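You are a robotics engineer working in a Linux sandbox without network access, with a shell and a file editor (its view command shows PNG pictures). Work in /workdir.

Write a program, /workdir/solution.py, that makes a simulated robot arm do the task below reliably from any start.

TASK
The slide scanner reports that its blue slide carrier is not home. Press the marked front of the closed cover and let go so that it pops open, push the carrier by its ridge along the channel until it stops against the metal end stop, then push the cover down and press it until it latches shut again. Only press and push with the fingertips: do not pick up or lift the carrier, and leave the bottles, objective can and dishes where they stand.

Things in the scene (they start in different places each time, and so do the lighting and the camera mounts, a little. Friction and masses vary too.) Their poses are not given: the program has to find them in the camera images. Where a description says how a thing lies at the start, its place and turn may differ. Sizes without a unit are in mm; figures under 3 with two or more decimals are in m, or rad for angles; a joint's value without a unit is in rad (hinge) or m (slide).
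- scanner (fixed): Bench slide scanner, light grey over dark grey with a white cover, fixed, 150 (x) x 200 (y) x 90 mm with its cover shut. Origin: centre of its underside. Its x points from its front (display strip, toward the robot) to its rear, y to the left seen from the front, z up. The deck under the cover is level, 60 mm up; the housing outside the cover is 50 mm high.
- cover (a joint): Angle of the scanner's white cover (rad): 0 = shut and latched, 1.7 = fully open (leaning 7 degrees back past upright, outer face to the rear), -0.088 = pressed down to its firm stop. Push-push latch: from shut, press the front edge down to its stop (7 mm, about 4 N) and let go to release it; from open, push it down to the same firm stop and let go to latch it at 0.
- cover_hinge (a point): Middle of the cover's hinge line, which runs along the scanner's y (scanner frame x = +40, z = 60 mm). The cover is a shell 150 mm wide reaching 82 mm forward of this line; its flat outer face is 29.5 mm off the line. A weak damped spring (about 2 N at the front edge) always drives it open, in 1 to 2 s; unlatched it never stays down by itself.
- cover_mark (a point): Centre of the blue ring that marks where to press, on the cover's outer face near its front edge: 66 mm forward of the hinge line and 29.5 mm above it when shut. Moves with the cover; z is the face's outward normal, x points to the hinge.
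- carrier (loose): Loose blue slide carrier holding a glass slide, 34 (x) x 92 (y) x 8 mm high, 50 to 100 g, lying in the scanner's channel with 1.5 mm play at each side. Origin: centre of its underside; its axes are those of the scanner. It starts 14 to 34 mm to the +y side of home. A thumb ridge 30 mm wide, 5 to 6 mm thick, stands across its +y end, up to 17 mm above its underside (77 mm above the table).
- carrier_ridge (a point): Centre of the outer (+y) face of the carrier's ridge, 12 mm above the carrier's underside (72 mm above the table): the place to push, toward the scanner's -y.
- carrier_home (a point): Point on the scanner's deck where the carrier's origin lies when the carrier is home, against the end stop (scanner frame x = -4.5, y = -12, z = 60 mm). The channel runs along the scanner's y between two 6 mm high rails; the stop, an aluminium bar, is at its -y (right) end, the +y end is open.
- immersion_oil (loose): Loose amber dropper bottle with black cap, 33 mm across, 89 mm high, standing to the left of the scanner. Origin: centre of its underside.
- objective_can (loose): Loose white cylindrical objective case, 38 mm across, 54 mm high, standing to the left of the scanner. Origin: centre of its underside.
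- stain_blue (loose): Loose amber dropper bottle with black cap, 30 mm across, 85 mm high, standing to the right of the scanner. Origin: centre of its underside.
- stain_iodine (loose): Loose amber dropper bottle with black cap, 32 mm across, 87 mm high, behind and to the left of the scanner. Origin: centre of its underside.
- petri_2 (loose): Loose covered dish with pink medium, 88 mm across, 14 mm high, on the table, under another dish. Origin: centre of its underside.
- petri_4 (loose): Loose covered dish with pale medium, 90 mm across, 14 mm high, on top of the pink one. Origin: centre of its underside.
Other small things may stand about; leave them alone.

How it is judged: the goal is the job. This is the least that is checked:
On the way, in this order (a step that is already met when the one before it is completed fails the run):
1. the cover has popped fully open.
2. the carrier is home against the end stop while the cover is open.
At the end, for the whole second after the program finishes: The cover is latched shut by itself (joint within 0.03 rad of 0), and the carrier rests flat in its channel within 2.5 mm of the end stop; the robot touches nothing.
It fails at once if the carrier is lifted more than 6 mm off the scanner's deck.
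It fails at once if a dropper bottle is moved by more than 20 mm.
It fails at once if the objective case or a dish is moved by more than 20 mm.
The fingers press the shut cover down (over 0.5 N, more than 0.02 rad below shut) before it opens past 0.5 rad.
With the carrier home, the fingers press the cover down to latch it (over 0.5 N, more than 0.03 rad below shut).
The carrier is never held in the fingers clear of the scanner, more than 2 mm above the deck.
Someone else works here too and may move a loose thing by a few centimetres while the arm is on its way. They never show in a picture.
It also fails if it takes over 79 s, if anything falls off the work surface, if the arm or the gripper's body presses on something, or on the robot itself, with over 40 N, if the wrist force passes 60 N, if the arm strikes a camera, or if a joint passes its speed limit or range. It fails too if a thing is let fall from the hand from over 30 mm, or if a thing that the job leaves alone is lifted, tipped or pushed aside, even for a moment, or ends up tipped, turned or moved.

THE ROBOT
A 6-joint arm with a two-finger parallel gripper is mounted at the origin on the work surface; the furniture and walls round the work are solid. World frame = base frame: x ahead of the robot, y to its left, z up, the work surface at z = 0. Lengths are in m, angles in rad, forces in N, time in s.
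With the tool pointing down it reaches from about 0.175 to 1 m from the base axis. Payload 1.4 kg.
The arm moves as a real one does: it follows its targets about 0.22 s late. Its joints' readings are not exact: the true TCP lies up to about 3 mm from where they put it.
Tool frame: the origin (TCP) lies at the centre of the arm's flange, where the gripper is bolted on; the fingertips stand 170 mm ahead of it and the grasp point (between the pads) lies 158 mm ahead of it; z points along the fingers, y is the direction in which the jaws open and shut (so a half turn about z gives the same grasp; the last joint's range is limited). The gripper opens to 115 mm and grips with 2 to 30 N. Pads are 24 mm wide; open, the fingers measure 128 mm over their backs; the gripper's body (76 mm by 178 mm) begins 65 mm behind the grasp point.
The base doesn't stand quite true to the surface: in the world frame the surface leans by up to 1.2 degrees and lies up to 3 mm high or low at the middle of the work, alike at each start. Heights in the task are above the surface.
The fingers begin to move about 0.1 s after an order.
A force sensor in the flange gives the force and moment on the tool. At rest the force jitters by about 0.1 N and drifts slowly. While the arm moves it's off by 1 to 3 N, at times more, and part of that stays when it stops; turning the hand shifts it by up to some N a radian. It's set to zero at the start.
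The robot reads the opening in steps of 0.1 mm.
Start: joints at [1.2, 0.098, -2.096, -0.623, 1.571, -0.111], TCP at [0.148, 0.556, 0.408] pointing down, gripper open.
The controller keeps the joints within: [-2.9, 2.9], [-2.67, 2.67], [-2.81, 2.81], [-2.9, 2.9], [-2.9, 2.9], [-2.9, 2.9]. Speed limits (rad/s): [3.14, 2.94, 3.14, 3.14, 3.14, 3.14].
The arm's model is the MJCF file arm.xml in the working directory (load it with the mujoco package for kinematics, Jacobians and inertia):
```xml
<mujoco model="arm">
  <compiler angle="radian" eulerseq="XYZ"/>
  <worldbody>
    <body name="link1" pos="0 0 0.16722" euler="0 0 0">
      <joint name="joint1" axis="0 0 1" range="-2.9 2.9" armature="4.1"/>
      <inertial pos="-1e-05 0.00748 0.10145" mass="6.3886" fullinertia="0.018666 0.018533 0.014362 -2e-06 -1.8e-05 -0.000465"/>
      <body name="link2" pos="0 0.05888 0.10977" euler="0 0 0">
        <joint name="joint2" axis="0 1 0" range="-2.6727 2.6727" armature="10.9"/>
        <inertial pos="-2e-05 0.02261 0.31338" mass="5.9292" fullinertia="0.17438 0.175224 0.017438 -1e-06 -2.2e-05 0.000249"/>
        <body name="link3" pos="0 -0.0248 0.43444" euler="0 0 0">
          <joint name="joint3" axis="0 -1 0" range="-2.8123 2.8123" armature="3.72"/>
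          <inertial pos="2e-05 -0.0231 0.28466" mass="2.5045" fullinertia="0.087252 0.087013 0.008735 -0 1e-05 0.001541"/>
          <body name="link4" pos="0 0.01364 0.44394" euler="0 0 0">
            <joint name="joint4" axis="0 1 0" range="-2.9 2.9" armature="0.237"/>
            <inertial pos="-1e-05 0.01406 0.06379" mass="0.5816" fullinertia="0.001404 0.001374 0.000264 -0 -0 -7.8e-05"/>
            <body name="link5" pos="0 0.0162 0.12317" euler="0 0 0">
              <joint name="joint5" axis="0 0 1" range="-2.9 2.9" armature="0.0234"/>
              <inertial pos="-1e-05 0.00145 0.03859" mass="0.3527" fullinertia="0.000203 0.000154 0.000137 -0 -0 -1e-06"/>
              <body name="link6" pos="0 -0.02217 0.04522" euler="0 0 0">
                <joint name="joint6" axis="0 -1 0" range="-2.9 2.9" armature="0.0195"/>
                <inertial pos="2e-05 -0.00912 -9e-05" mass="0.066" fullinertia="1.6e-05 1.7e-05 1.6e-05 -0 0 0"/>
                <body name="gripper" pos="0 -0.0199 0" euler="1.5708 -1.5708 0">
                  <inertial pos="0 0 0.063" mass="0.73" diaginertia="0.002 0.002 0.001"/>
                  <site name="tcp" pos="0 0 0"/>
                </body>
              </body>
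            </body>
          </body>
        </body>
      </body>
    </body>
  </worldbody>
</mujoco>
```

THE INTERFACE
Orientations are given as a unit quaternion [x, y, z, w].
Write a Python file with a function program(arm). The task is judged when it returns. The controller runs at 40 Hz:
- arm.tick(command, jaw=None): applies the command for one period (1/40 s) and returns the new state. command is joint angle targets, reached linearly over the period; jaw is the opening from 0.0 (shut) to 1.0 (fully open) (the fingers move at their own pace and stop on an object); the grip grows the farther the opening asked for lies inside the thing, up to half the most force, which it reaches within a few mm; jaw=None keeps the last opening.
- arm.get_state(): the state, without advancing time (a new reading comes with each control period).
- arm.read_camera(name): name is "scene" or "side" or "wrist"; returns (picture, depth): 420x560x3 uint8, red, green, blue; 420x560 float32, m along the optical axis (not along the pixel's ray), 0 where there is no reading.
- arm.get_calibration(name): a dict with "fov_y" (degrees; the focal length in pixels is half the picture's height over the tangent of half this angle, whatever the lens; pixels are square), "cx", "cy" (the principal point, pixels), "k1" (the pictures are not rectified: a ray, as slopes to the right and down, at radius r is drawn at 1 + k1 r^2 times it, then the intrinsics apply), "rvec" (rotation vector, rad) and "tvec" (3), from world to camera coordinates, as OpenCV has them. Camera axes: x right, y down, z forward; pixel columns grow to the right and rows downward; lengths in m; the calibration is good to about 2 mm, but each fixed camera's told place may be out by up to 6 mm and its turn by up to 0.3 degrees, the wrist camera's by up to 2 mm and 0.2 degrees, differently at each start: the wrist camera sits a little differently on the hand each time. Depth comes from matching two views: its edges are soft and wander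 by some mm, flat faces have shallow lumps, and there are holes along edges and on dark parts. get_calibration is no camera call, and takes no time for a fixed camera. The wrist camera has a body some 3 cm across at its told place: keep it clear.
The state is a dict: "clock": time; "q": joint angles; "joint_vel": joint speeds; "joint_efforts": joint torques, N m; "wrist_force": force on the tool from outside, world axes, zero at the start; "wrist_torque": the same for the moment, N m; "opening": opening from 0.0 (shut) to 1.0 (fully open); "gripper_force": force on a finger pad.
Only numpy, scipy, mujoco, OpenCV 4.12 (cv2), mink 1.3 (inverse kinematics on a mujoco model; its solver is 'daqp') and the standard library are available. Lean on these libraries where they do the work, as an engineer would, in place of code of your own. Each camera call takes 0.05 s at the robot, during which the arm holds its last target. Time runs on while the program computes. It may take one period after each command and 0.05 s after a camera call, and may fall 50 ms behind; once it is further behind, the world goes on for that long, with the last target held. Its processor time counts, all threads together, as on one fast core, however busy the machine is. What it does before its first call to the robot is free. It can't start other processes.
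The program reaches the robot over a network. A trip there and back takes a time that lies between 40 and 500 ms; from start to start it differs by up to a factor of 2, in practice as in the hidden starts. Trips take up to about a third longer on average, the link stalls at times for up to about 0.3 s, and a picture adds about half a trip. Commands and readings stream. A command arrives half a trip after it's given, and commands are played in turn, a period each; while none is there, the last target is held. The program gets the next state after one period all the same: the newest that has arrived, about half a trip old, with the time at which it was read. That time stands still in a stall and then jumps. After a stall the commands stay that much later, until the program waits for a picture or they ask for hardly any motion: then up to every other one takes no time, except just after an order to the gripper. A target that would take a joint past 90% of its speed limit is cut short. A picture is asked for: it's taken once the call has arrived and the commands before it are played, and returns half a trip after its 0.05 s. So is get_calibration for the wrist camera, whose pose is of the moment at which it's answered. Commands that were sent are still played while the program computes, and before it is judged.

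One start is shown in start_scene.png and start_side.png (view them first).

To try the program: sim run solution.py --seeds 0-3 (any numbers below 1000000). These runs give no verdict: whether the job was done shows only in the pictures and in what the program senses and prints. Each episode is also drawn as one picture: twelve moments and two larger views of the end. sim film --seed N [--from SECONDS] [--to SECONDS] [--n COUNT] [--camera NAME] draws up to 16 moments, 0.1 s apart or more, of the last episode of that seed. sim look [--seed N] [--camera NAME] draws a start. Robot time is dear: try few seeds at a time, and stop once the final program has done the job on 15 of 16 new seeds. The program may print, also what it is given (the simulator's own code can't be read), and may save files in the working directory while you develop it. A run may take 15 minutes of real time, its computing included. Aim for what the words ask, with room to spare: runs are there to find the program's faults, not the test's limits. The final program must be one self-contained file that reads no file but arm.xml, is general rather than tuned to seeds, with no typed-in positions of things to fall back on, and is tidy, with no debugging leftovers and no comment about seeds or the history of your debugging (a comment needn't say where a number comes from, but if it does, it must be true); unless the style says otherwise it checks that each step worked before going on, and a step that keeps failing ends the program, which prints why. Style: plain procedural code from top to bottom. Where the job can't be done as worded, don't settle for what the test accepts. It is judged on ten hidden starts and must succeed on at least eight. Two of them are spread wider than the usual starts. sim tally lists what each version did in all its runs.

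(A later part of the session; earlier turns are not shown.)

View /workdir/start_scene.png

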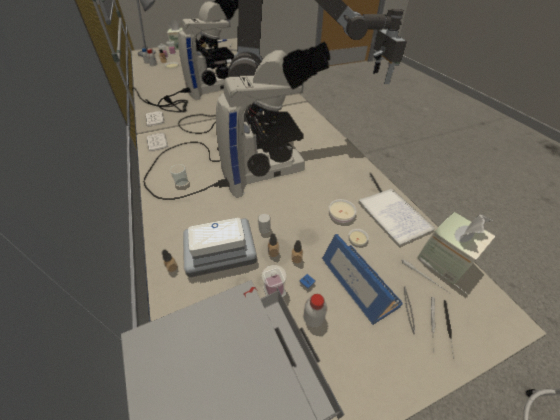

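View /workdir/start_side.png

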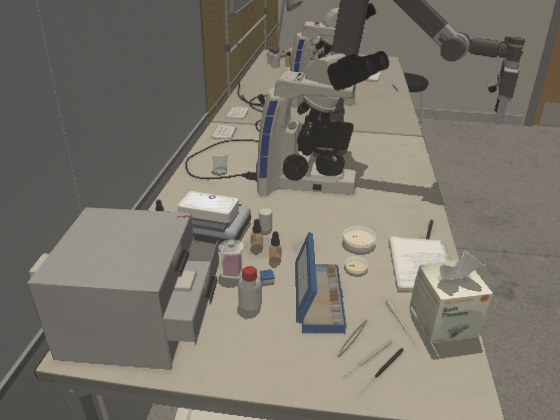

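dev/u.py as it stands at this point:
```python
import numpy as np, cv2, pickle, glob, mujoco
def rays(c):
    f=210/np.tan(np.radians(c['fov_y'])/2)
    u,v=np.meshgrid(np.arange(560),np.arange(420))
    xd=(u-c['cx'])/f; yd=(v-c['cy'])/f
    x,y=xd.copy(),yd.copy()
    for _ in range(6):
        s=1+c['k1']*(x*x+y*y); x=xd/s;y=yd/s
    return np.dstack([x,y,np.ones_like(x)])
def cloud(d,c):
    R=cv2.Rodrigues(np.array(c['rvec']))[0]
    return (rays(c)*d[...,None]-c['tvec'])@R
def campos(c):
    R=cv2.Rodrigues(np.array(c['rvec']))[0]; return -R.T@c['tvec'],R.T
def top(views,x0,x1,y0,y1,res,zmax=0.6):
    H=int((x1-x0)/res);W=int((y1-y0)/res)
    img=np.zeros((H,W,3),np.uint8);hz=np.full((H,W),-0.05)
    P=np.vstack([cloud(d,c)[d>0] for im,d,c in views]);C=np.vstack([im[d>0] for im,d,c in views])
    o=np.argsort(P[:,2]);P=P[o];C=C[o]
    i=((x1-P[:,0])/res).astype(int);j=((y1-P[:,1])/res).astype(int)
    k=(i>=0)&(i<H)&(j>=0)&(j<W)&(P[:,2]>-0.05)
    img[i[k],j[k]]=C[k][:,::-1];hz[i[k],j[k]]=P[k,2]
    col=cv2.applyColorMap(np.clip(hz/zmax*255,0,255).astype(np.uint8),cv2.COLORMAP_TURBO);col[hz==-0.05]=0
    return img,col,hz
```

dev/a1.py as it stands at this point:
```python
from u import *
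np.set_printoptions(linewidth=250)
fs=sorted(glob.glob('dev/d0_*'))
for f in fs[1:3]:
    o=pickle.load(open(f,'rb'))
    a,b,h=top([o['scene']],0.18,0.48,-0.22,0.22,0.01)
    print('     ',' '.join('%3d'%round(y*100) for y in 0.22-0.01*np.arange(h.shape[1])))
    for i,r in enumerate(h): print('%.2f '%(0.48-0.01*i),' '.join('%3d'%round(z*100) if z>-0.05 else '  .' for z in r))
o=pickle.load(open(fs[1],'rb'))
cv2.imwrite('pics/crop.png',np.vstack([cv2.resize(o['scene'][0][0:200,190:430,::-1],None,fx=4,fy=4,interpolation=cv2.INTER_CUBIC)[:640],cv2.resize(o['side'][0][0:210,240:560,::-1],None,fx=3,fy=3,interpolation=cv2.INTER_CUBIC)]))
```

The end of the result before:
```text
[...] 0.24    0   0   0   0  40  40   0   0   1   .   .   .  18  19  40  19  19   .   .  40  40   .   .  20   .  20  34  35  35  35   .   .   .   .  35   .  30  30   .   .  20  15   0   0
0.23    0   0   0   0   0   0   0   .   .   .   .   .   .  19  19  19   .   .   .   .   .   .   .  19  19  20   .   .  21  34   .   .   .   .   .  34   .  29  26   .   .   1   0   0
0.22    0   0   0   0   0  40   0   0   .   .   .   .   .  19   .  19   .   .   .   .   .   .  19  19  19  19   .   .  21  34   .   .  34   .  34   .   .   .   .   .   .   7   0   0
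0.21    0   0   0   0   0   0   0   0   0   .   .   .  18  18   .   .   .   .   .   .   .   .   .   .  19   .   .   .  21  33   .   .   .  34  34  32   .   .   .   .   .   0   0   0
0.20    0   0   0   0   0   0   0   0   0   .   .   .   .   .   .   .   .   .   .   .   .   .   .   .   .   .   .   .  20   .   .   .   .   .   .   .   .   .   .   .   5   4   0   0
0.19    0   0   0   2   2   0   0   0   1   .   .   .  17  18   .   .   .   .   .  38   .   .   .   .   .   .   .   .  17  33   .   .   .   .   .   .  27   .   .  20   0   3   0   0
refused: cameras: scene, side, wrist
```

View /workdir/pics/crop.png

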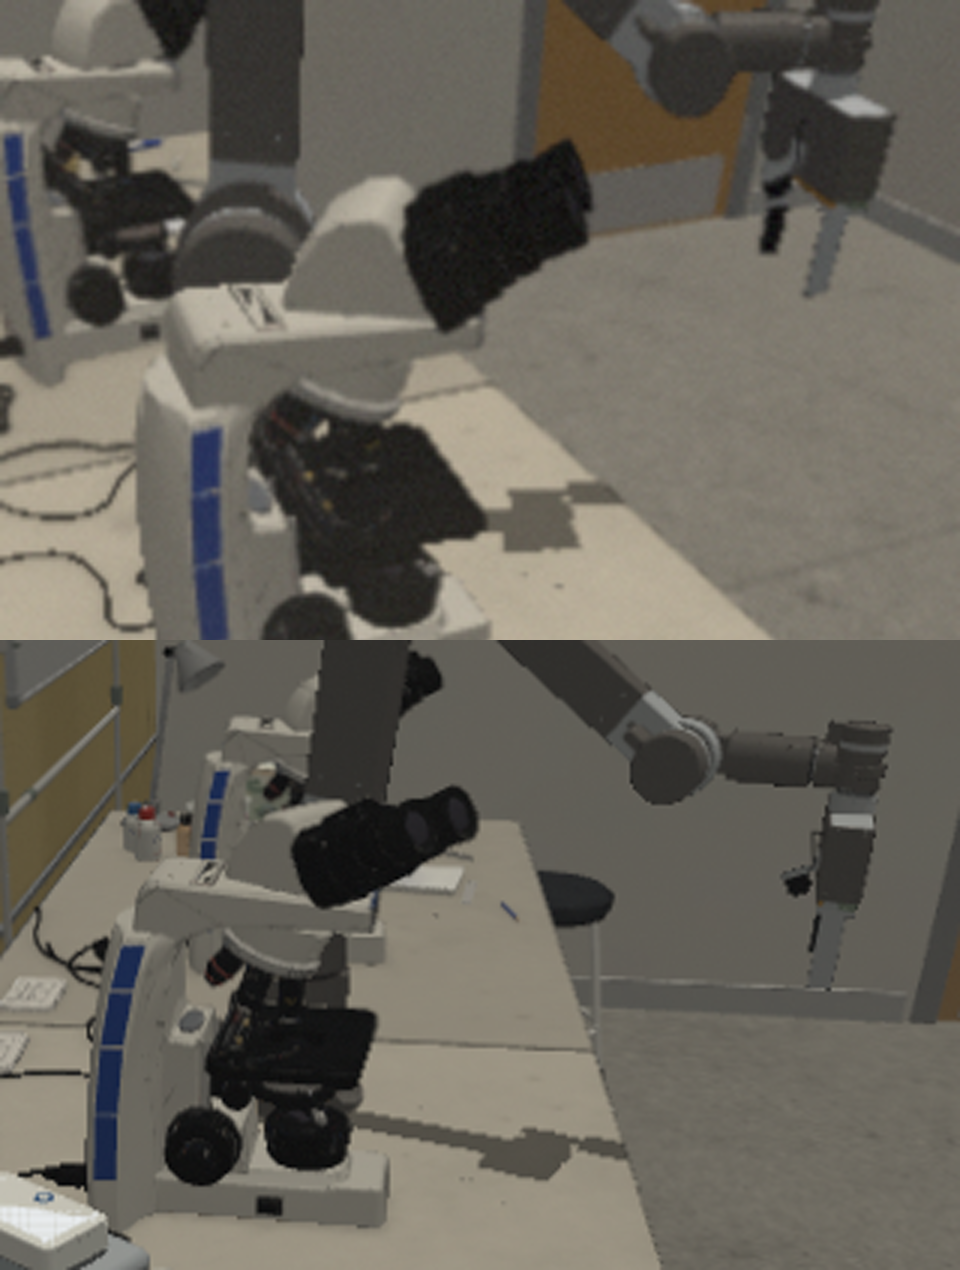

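```bash
cd /workdir; cat > dev/p1.py <<'E'
import numpy as np, pickle, mujoco, mink
from scipy.spatial.transform import Rotation as Rot
M=mujoco.MjModel.from_xml_path("arm.xml"); C=mink.Configuration(M)
T=mink.FrameTask("tcp","site",1.0,0.3,lm_damping=0.1)
def ik(p,R,q):
    C.update(np.array(q,float)); T.set_target(mink.SE3.from_rotation_and_translation(mink.SO3.from_matrix(R),np.array(p,float)))
    for i in range(200):
        C.integrate_inplace(mink.solve_ik(C,[T],1.0,"daqp",1e-6),1.0)
        if np.linalg.norm(T.compute_error(C))<1e-5: return C.q.copy()
    raise RuntimeError("ik")
def down(yaw): return Rot.from_euler("z",yaw).as_matrix()@np.diag([1.,-1,-1])
def program(arm):
    q=arm.get_state()["q"].copy(); out=[]
    def go(q1,T):
        nonlocal q
        for s in np.linspace(0,1,int(T*40))[1:]:
            arm.tick(q+(q1-q)*(3*s*s-2*s**3),0.0)
        q=q1.copy()
    def snap():
        for i in range(25): s=arm.tick(q)
        o={n:(*arm.read_camera(n),arm.get_calibration(n)) for n in ("scene","side","wrist")}; o["s"]=arm.get_state(); out.append(o); print(q.round(3),(o["s"]["q"]-q).round(4),o["s"]["wrist_force"].round(2))
    q1=ik([.148,.556,.72],down(1.31),q); go(q1,2)
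    q1[0]=-0.5; go(q1,3); snap()
    go(ik([.66,-.25,.6],down(-.4),q),2); snap()
    for a in (1.2,2.4,-1.5):
        q1=q.copy();q1[5]=a;go(q1,2.5);snap()
    go(ik([.66,-.25,.6],down(-.4),q),2)
    q1=ik([.56,-.25,.45],down(-.5+np.pi),[-.5,.7,-1.2,2.7,-1.57,0]); print(q1)
    pickle.dump(out,open("dev/d1.pkl","wb"))
E
sed -i 's/^    q1=ik(\[.56.*$//' dev/p1.py; sim run dev/p1.py --seeds 0; cat > dev/a2.py <<'E'
from u import *
O=pickle.load(open('dev/d1.pkl','rb'))
cv2.imwrite('pics/crop.png',np.vstack([np.hstack([o[n][0][...,::-1] for o in O[:4]]) for n in ('scene','side','wrist')]))
E
python dev/a2.py
```

View /workdir/pics/crop.png

```text
seed 0: ran (29.19 s)
  peaks (forces smoothed over 0.04 s; joint_speed as a share of its limit): {'wrist_N': 0.47, 'joint_speed': 0.73}
  printed:
    [-0.5   -0.086 -1.539  0.118  1.571 -0.111] [-0.     -0.0001 -0.      0.0001  0.      0.    ] [ 4.25 -6.54 -0.83]
    [-0.453  0.219 -1.485 -0.133  1.571 -0.053] [-0. -0. -0.  0.  0.  0.] [ 3.74 -7.8   0.19]
    [-0.453  0.219 -1.485 -0.133  1.571  1.2  ] [ 0.  0. -0. -0.  0. -0.] [ -1.8  -10.83  -0.13]
    [-0.453  0.219 -1.485 -0.133  1.571  2.4  ] [-0.      0.      0.0001  0.      0.      0.    ] [-6.04 -7.17 -0.5 ]
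    [-0.453  0.219 -1.485 -0.133  1.571 -1.5  ] [ 0.     -0.      0.0001  0.     -0.     -0.    ] [ 1.14 -0.49 -0.87]
seed 0 drawn, picture: /workdir/pics/film_5_0.png
1 run
```

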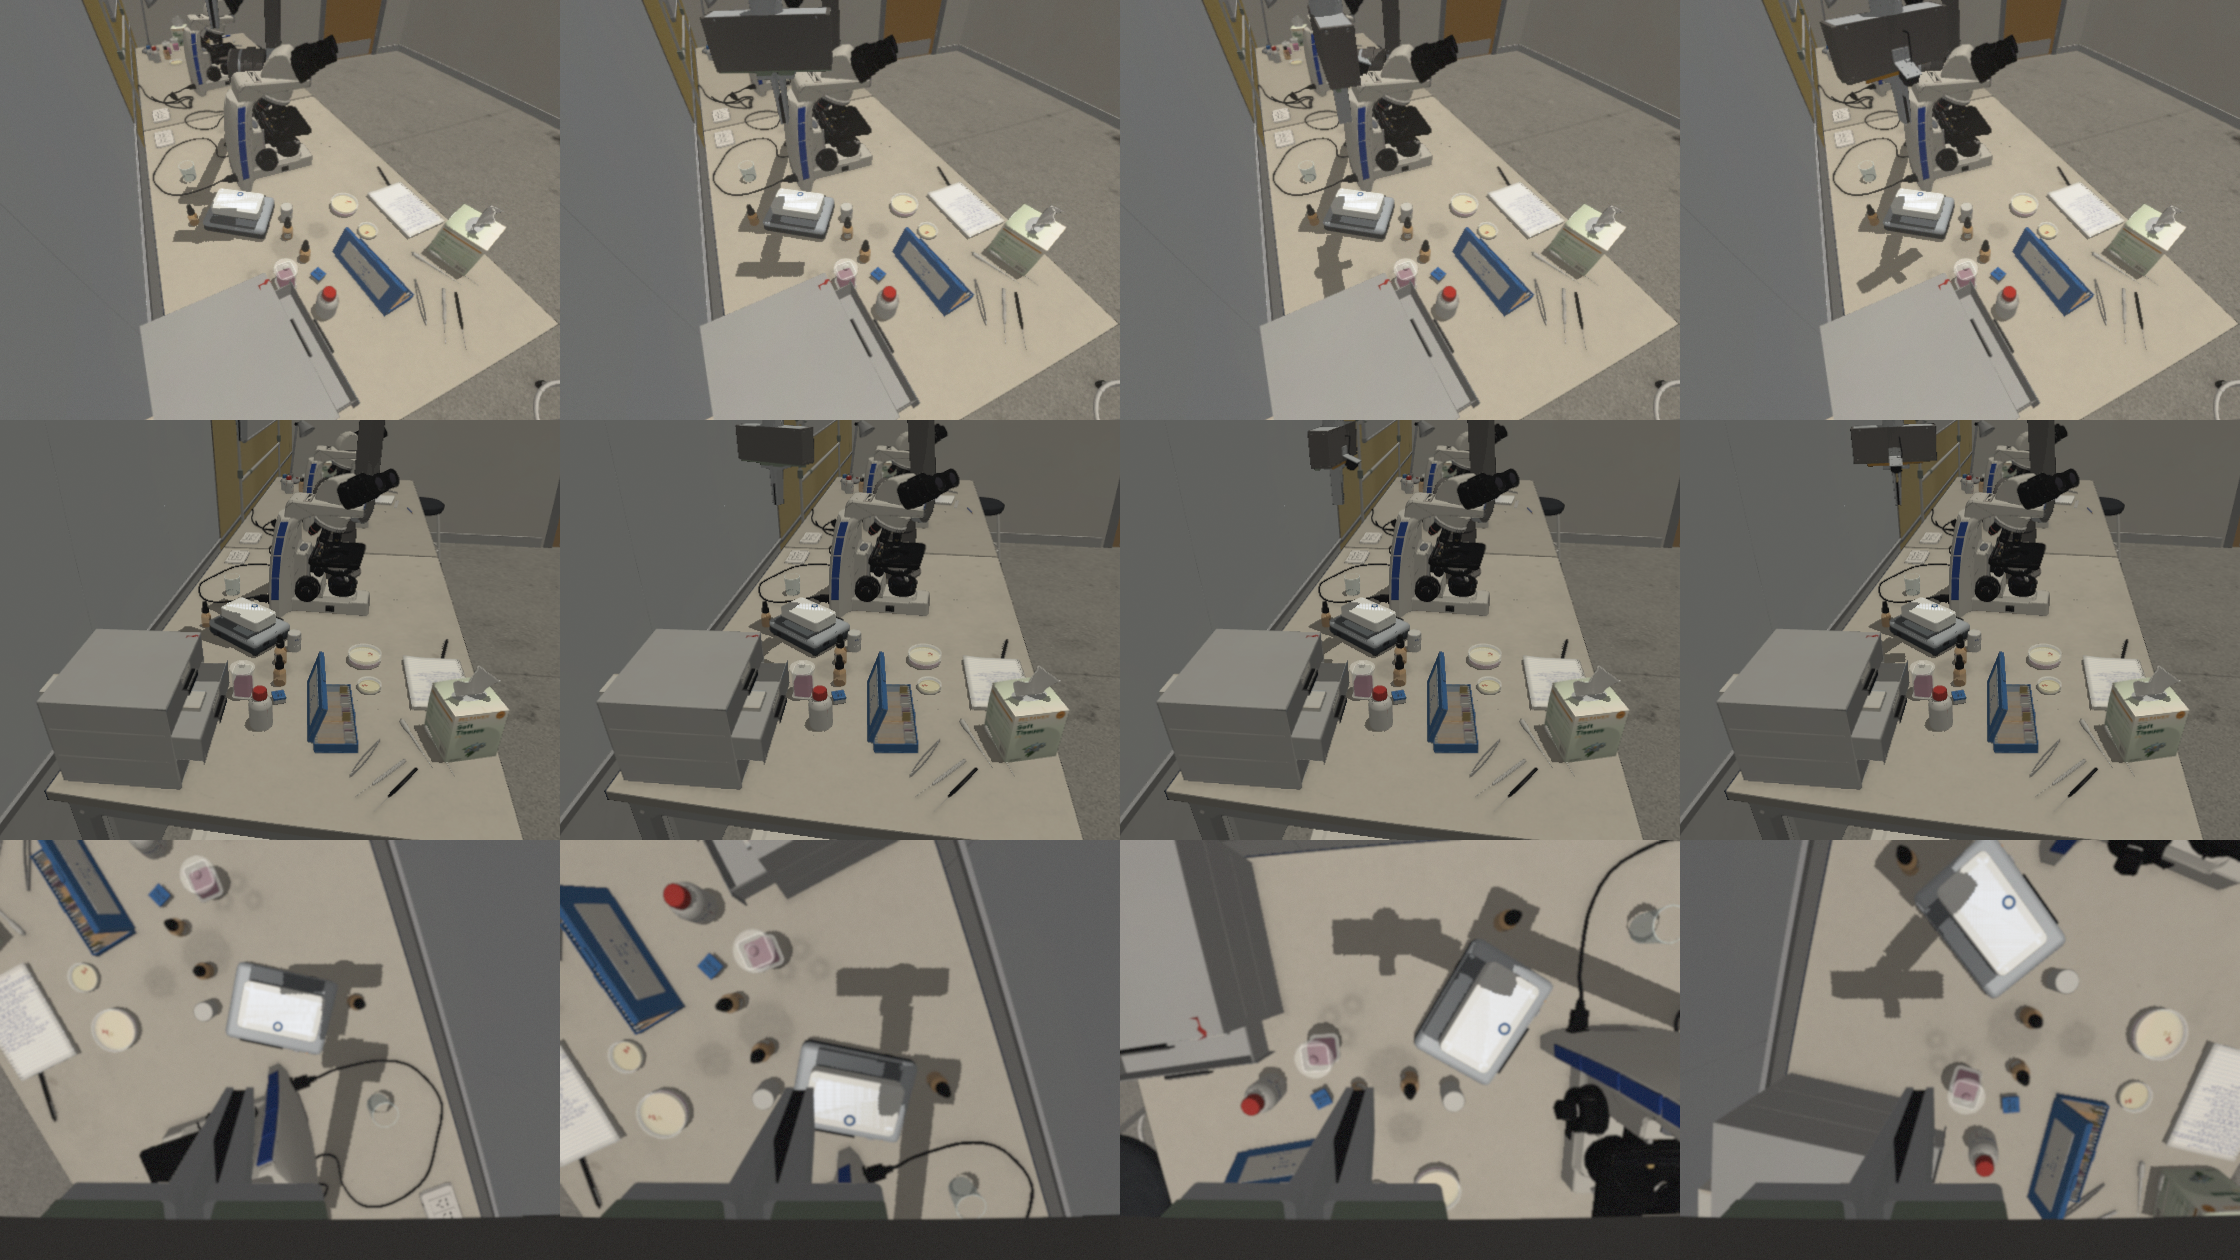

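```bash
cd /workdir; cat >> dev/u.py <<'E'
_m=mujoco.MjModel.from_xml_path('arm.xml');_D=mujoco.MjData(_m)
def fk(q):
    _D.qpos[:]=q;mujoco.mj_kinematics(_m,_D);return _D.site_xpos[0].copy(),_D.site_xmat[0].reshape(3,3).copy()
def scatter(P,C,a,b,ra,rb,s,step=0.02):
    im=np.full((int((rb[1]-rb[0])*s),int((ra[1]-ra[0])*s),3),255,np.uint8)
    for x in np.arange(ra[0],ra[1],step):
        u=int(round((x-ra[0])*s));cv2.line(im,(u,0),(u,9999),(220,220,220));cv2.putText(im,'%d'%round(x*1000),(u,10),0,.35,(0,0,200))
    for x in np.arange(rb[0],rb[1],step):
        u=int(round((x-rb[0])*s));cv2.line(im,(0,u),(9999,u),(220,220,220));cv2.putText(im,'%d'%round(x*1000),(0,u),0,.35,(0,0,200))
    j=((P[:,a]-ra[0])*s).astype(int);i=((P[:,b]-rb[0])*s).astype(int);k=(i>=0)&(j>=0)&(i<im.shape[0]-1)&(j<im.shape[1]-1)
    for di in (0,1):
        for dj in (0,1): im[i[k]+di,j[k]+dj]=C[k]
    return im
E
cat > dev/a3.py <<'E'
from u import *
O=pickle.load(open('dev/d1.pkl','rb'))
P=[];C=[]
for o in O[1:]:
    p,R=fk(o['s']['q']); print(o['s']['opening'],o['s']['gripper_force'])
    for n,col in (('scene',(0,0,0)),('wrist',(255,0,0))):
        im,d,c=o[n];X=(cloud(d,c)[d>0]-p)@R;k=(abs(X[:,0])<.12)&(abs(X[:,1])<.12)&(X[:,2]<.19);P.append(X[k]);C.append(np.tile(col,(k.sum(),1)))
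P=np.vstack(P);C=np.vstack(C)
A=np.hstack([scatter(P,C,0,2,(-.12,.12),(-.04,.2),2500),scatter(P,C,1,2,(-.12,.12),(-.04,.2),2500),scatter(P,C,0,1,(-.12,.12),(-.12,.12),2500)])
P=[];C=[]
for o in O:
    im,d,c=o['wrist'];X=cloud(d,c)[d>.22];k=(X[:,2]>.04)&(X[:,2]<.42);P.append(X[k])
P=np.vstack(P);P=P[np.argsort(P[:,2])];C=cv2.applyColorMap((P[:,2:]/.42*255).astype(np.uint8),cv2.COLORMAP_TURBO)[:,0]
k=(P[:,1]<-.09)&(P[:,1]>-.2)
B=np.hstack([scatter(P,C,0,1,(.24,.64),(-.36,.04),1500,.04)[:599,:599],scatter(P[k],C[k],0,2,(.24,.64),(0,.4),1500,.04)[:599,:599],cv2.resize(O[2]['wrist'][0][225:375,150:300,::-1],(602,599),interpolation=cv2.INTER_CUBIC)])
cv2.imwrite('pics/crop.png',np.vstack([A,B]))
E
python dev/a3.py
```

View /workdir/pics/crop.png

View /workdir/pics/film_5_0.png

```text
0.003518679409209383 0.0
0.003518679409209383 0.0
0.003518679409209383 0.0
0.003518679409209383 0.0
```

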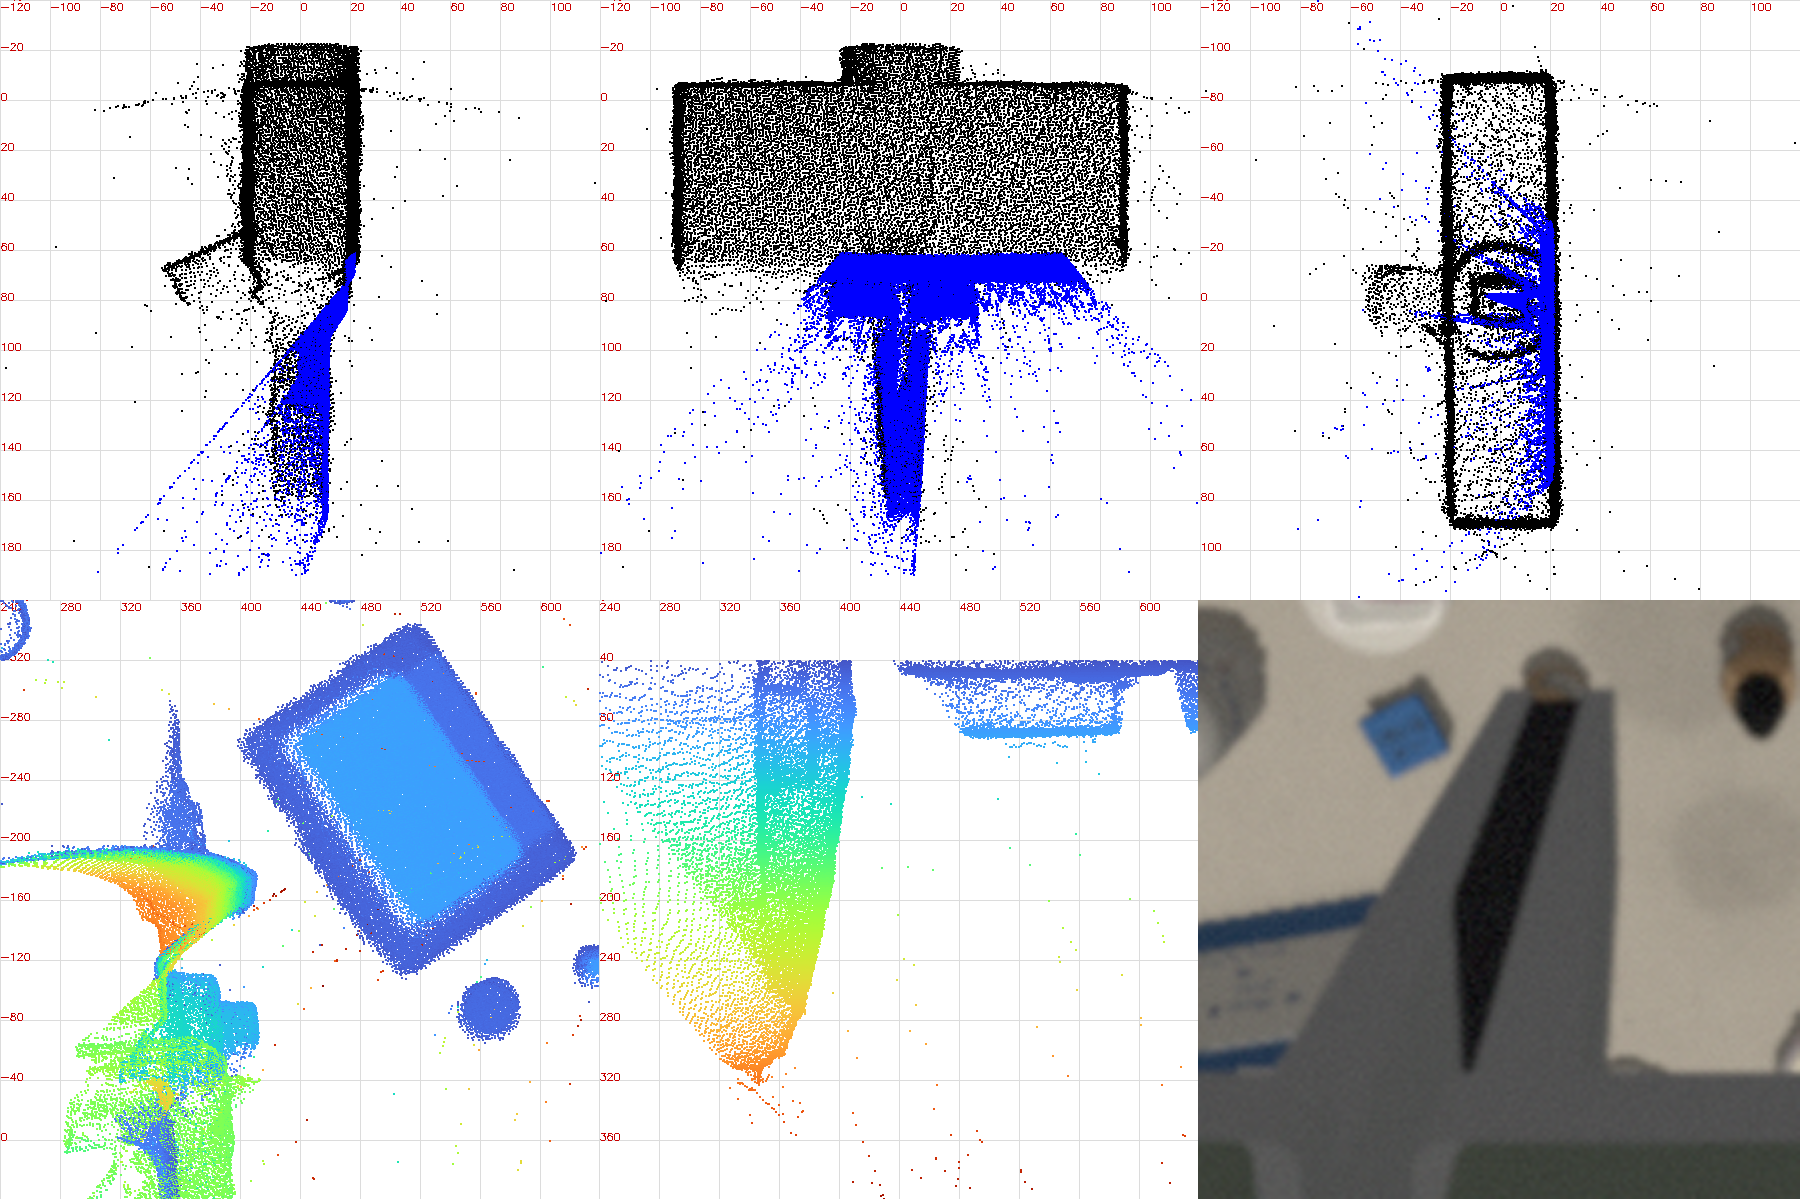

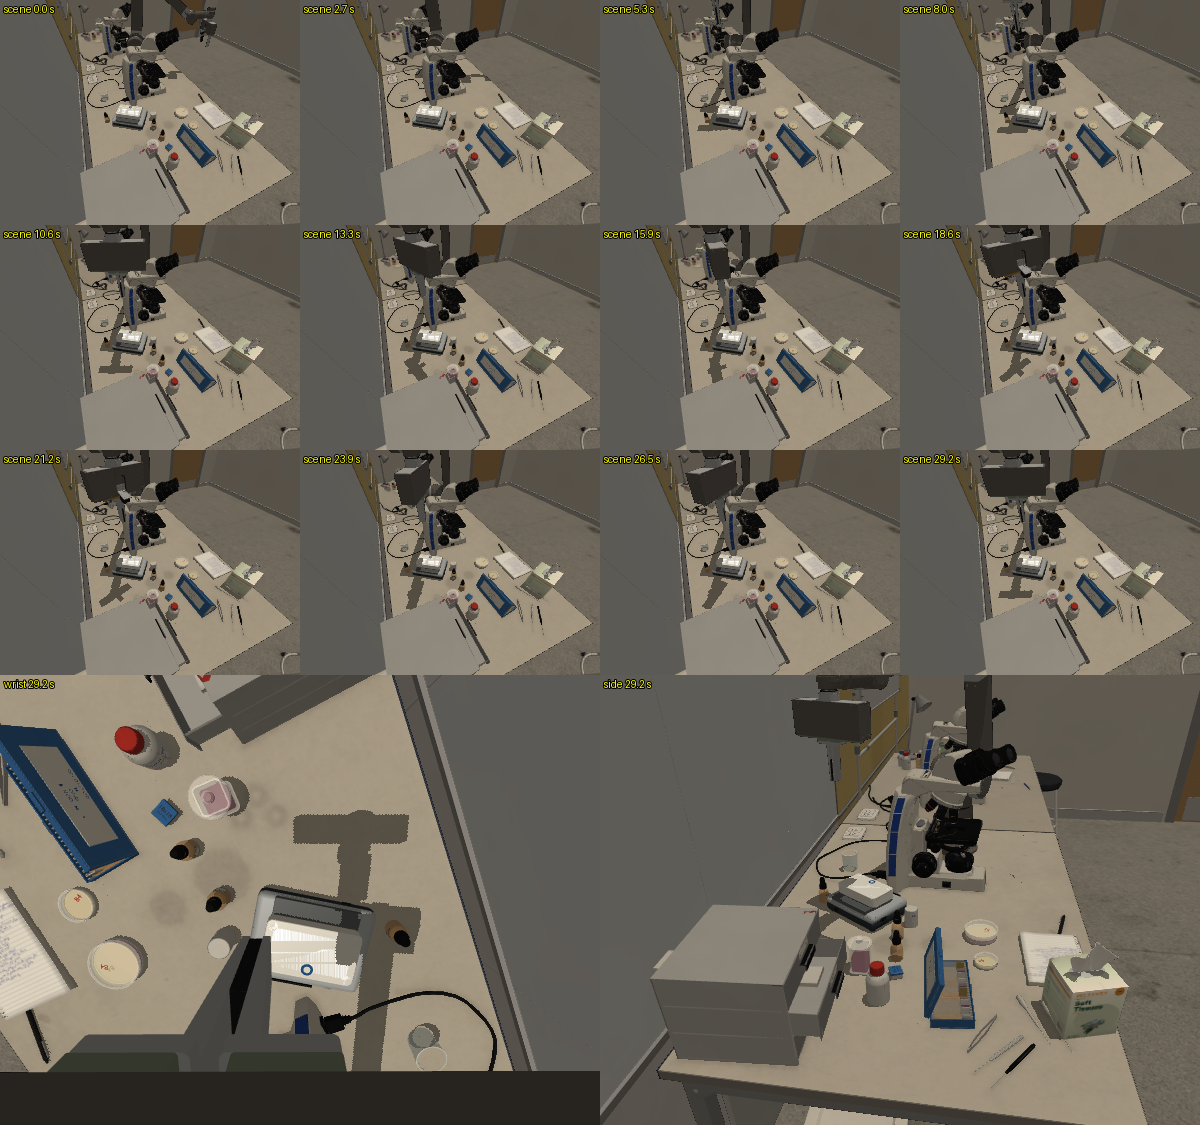

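```bash
cd /workdir; for s in $(seq 4 27); do sim look --seed $s --camera scene; done > dev/looks.txt; tail -2 dev/looks.txt; cat > dev/a4.py <<'E'
from u import *
import u
fs=[l.split()[-1] for l in open('dev/looks.txt') if 'picture' in l]
ims=[cv2.imread(f) for f in fs]; print(ims[0].shape)
s=ims[0].shape[1]/560
ims=[cv2.resize(i[int(160*s):int(310*s),int(140*s):int(320*s)],(300,250),interpolation=cv2.INTER_CUBIC) for i in ims]
cv2.imwrite('pics/m.png',np.vstack([np.hstack(ims[i:i+6]) for i in range(0,len(ims)-5,6)]))
P=[];C=[]
for f in sorted(glob.glob('dev/d0_*')):
    o=pickle.load(open(f,'rb'))
    for n,col in (('scene',(0,0,0)),('side',(255,0,0))):
        im,d,c=o[n];X=cloud(d,c)[d>0];a=1.2;X=X@np.array([[np.cos(a),-np.sin(a),0],[np.sin(a),np.cos(a),0],[0,0,1]]);k=(abs(X[:,1]-.03)<.13)&(X[:,2]>.05)&(X[:,0]>-.12);P.append(X[k]);C.append(np.tile(col,(k.sum(),1)))
P=np.vstack(P);C=np.vstack(C)
cv2.imwrite('pics/crop.png',np.vstack([scatter(P,C,0,2,(-.12,.68),(.2,.8),1500,.04),scatter(P,C,0,1,(-.12,.68),(-.12,.2),1500,.04)]))
fk([0,0.098,-2.096,-0.623,1.571,-0.111]);print(u._D.xpos)
E
python dev/a4.py
```

View /workdir/pics/m.png

View /workdir/pics/crop.png

```text
picture: /workdir/pics/look_26.png
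picture: /workdir/pics/look_27.png
(420, 560, 3)
[[0.         0.         0.        ]
 [0.         0.         0.16722   ]
 [0.         0.05888    0.27699   ]
 [0.042507   0.03408    0.70934549]
 [0.40299198 0.04772    0.45024454]
 [0.52616198 0.06392    0.45021945]
 [0.57137746 0.06392452 0.42804024]
 [0.57137341 0.06392857 0.40814024]]
```

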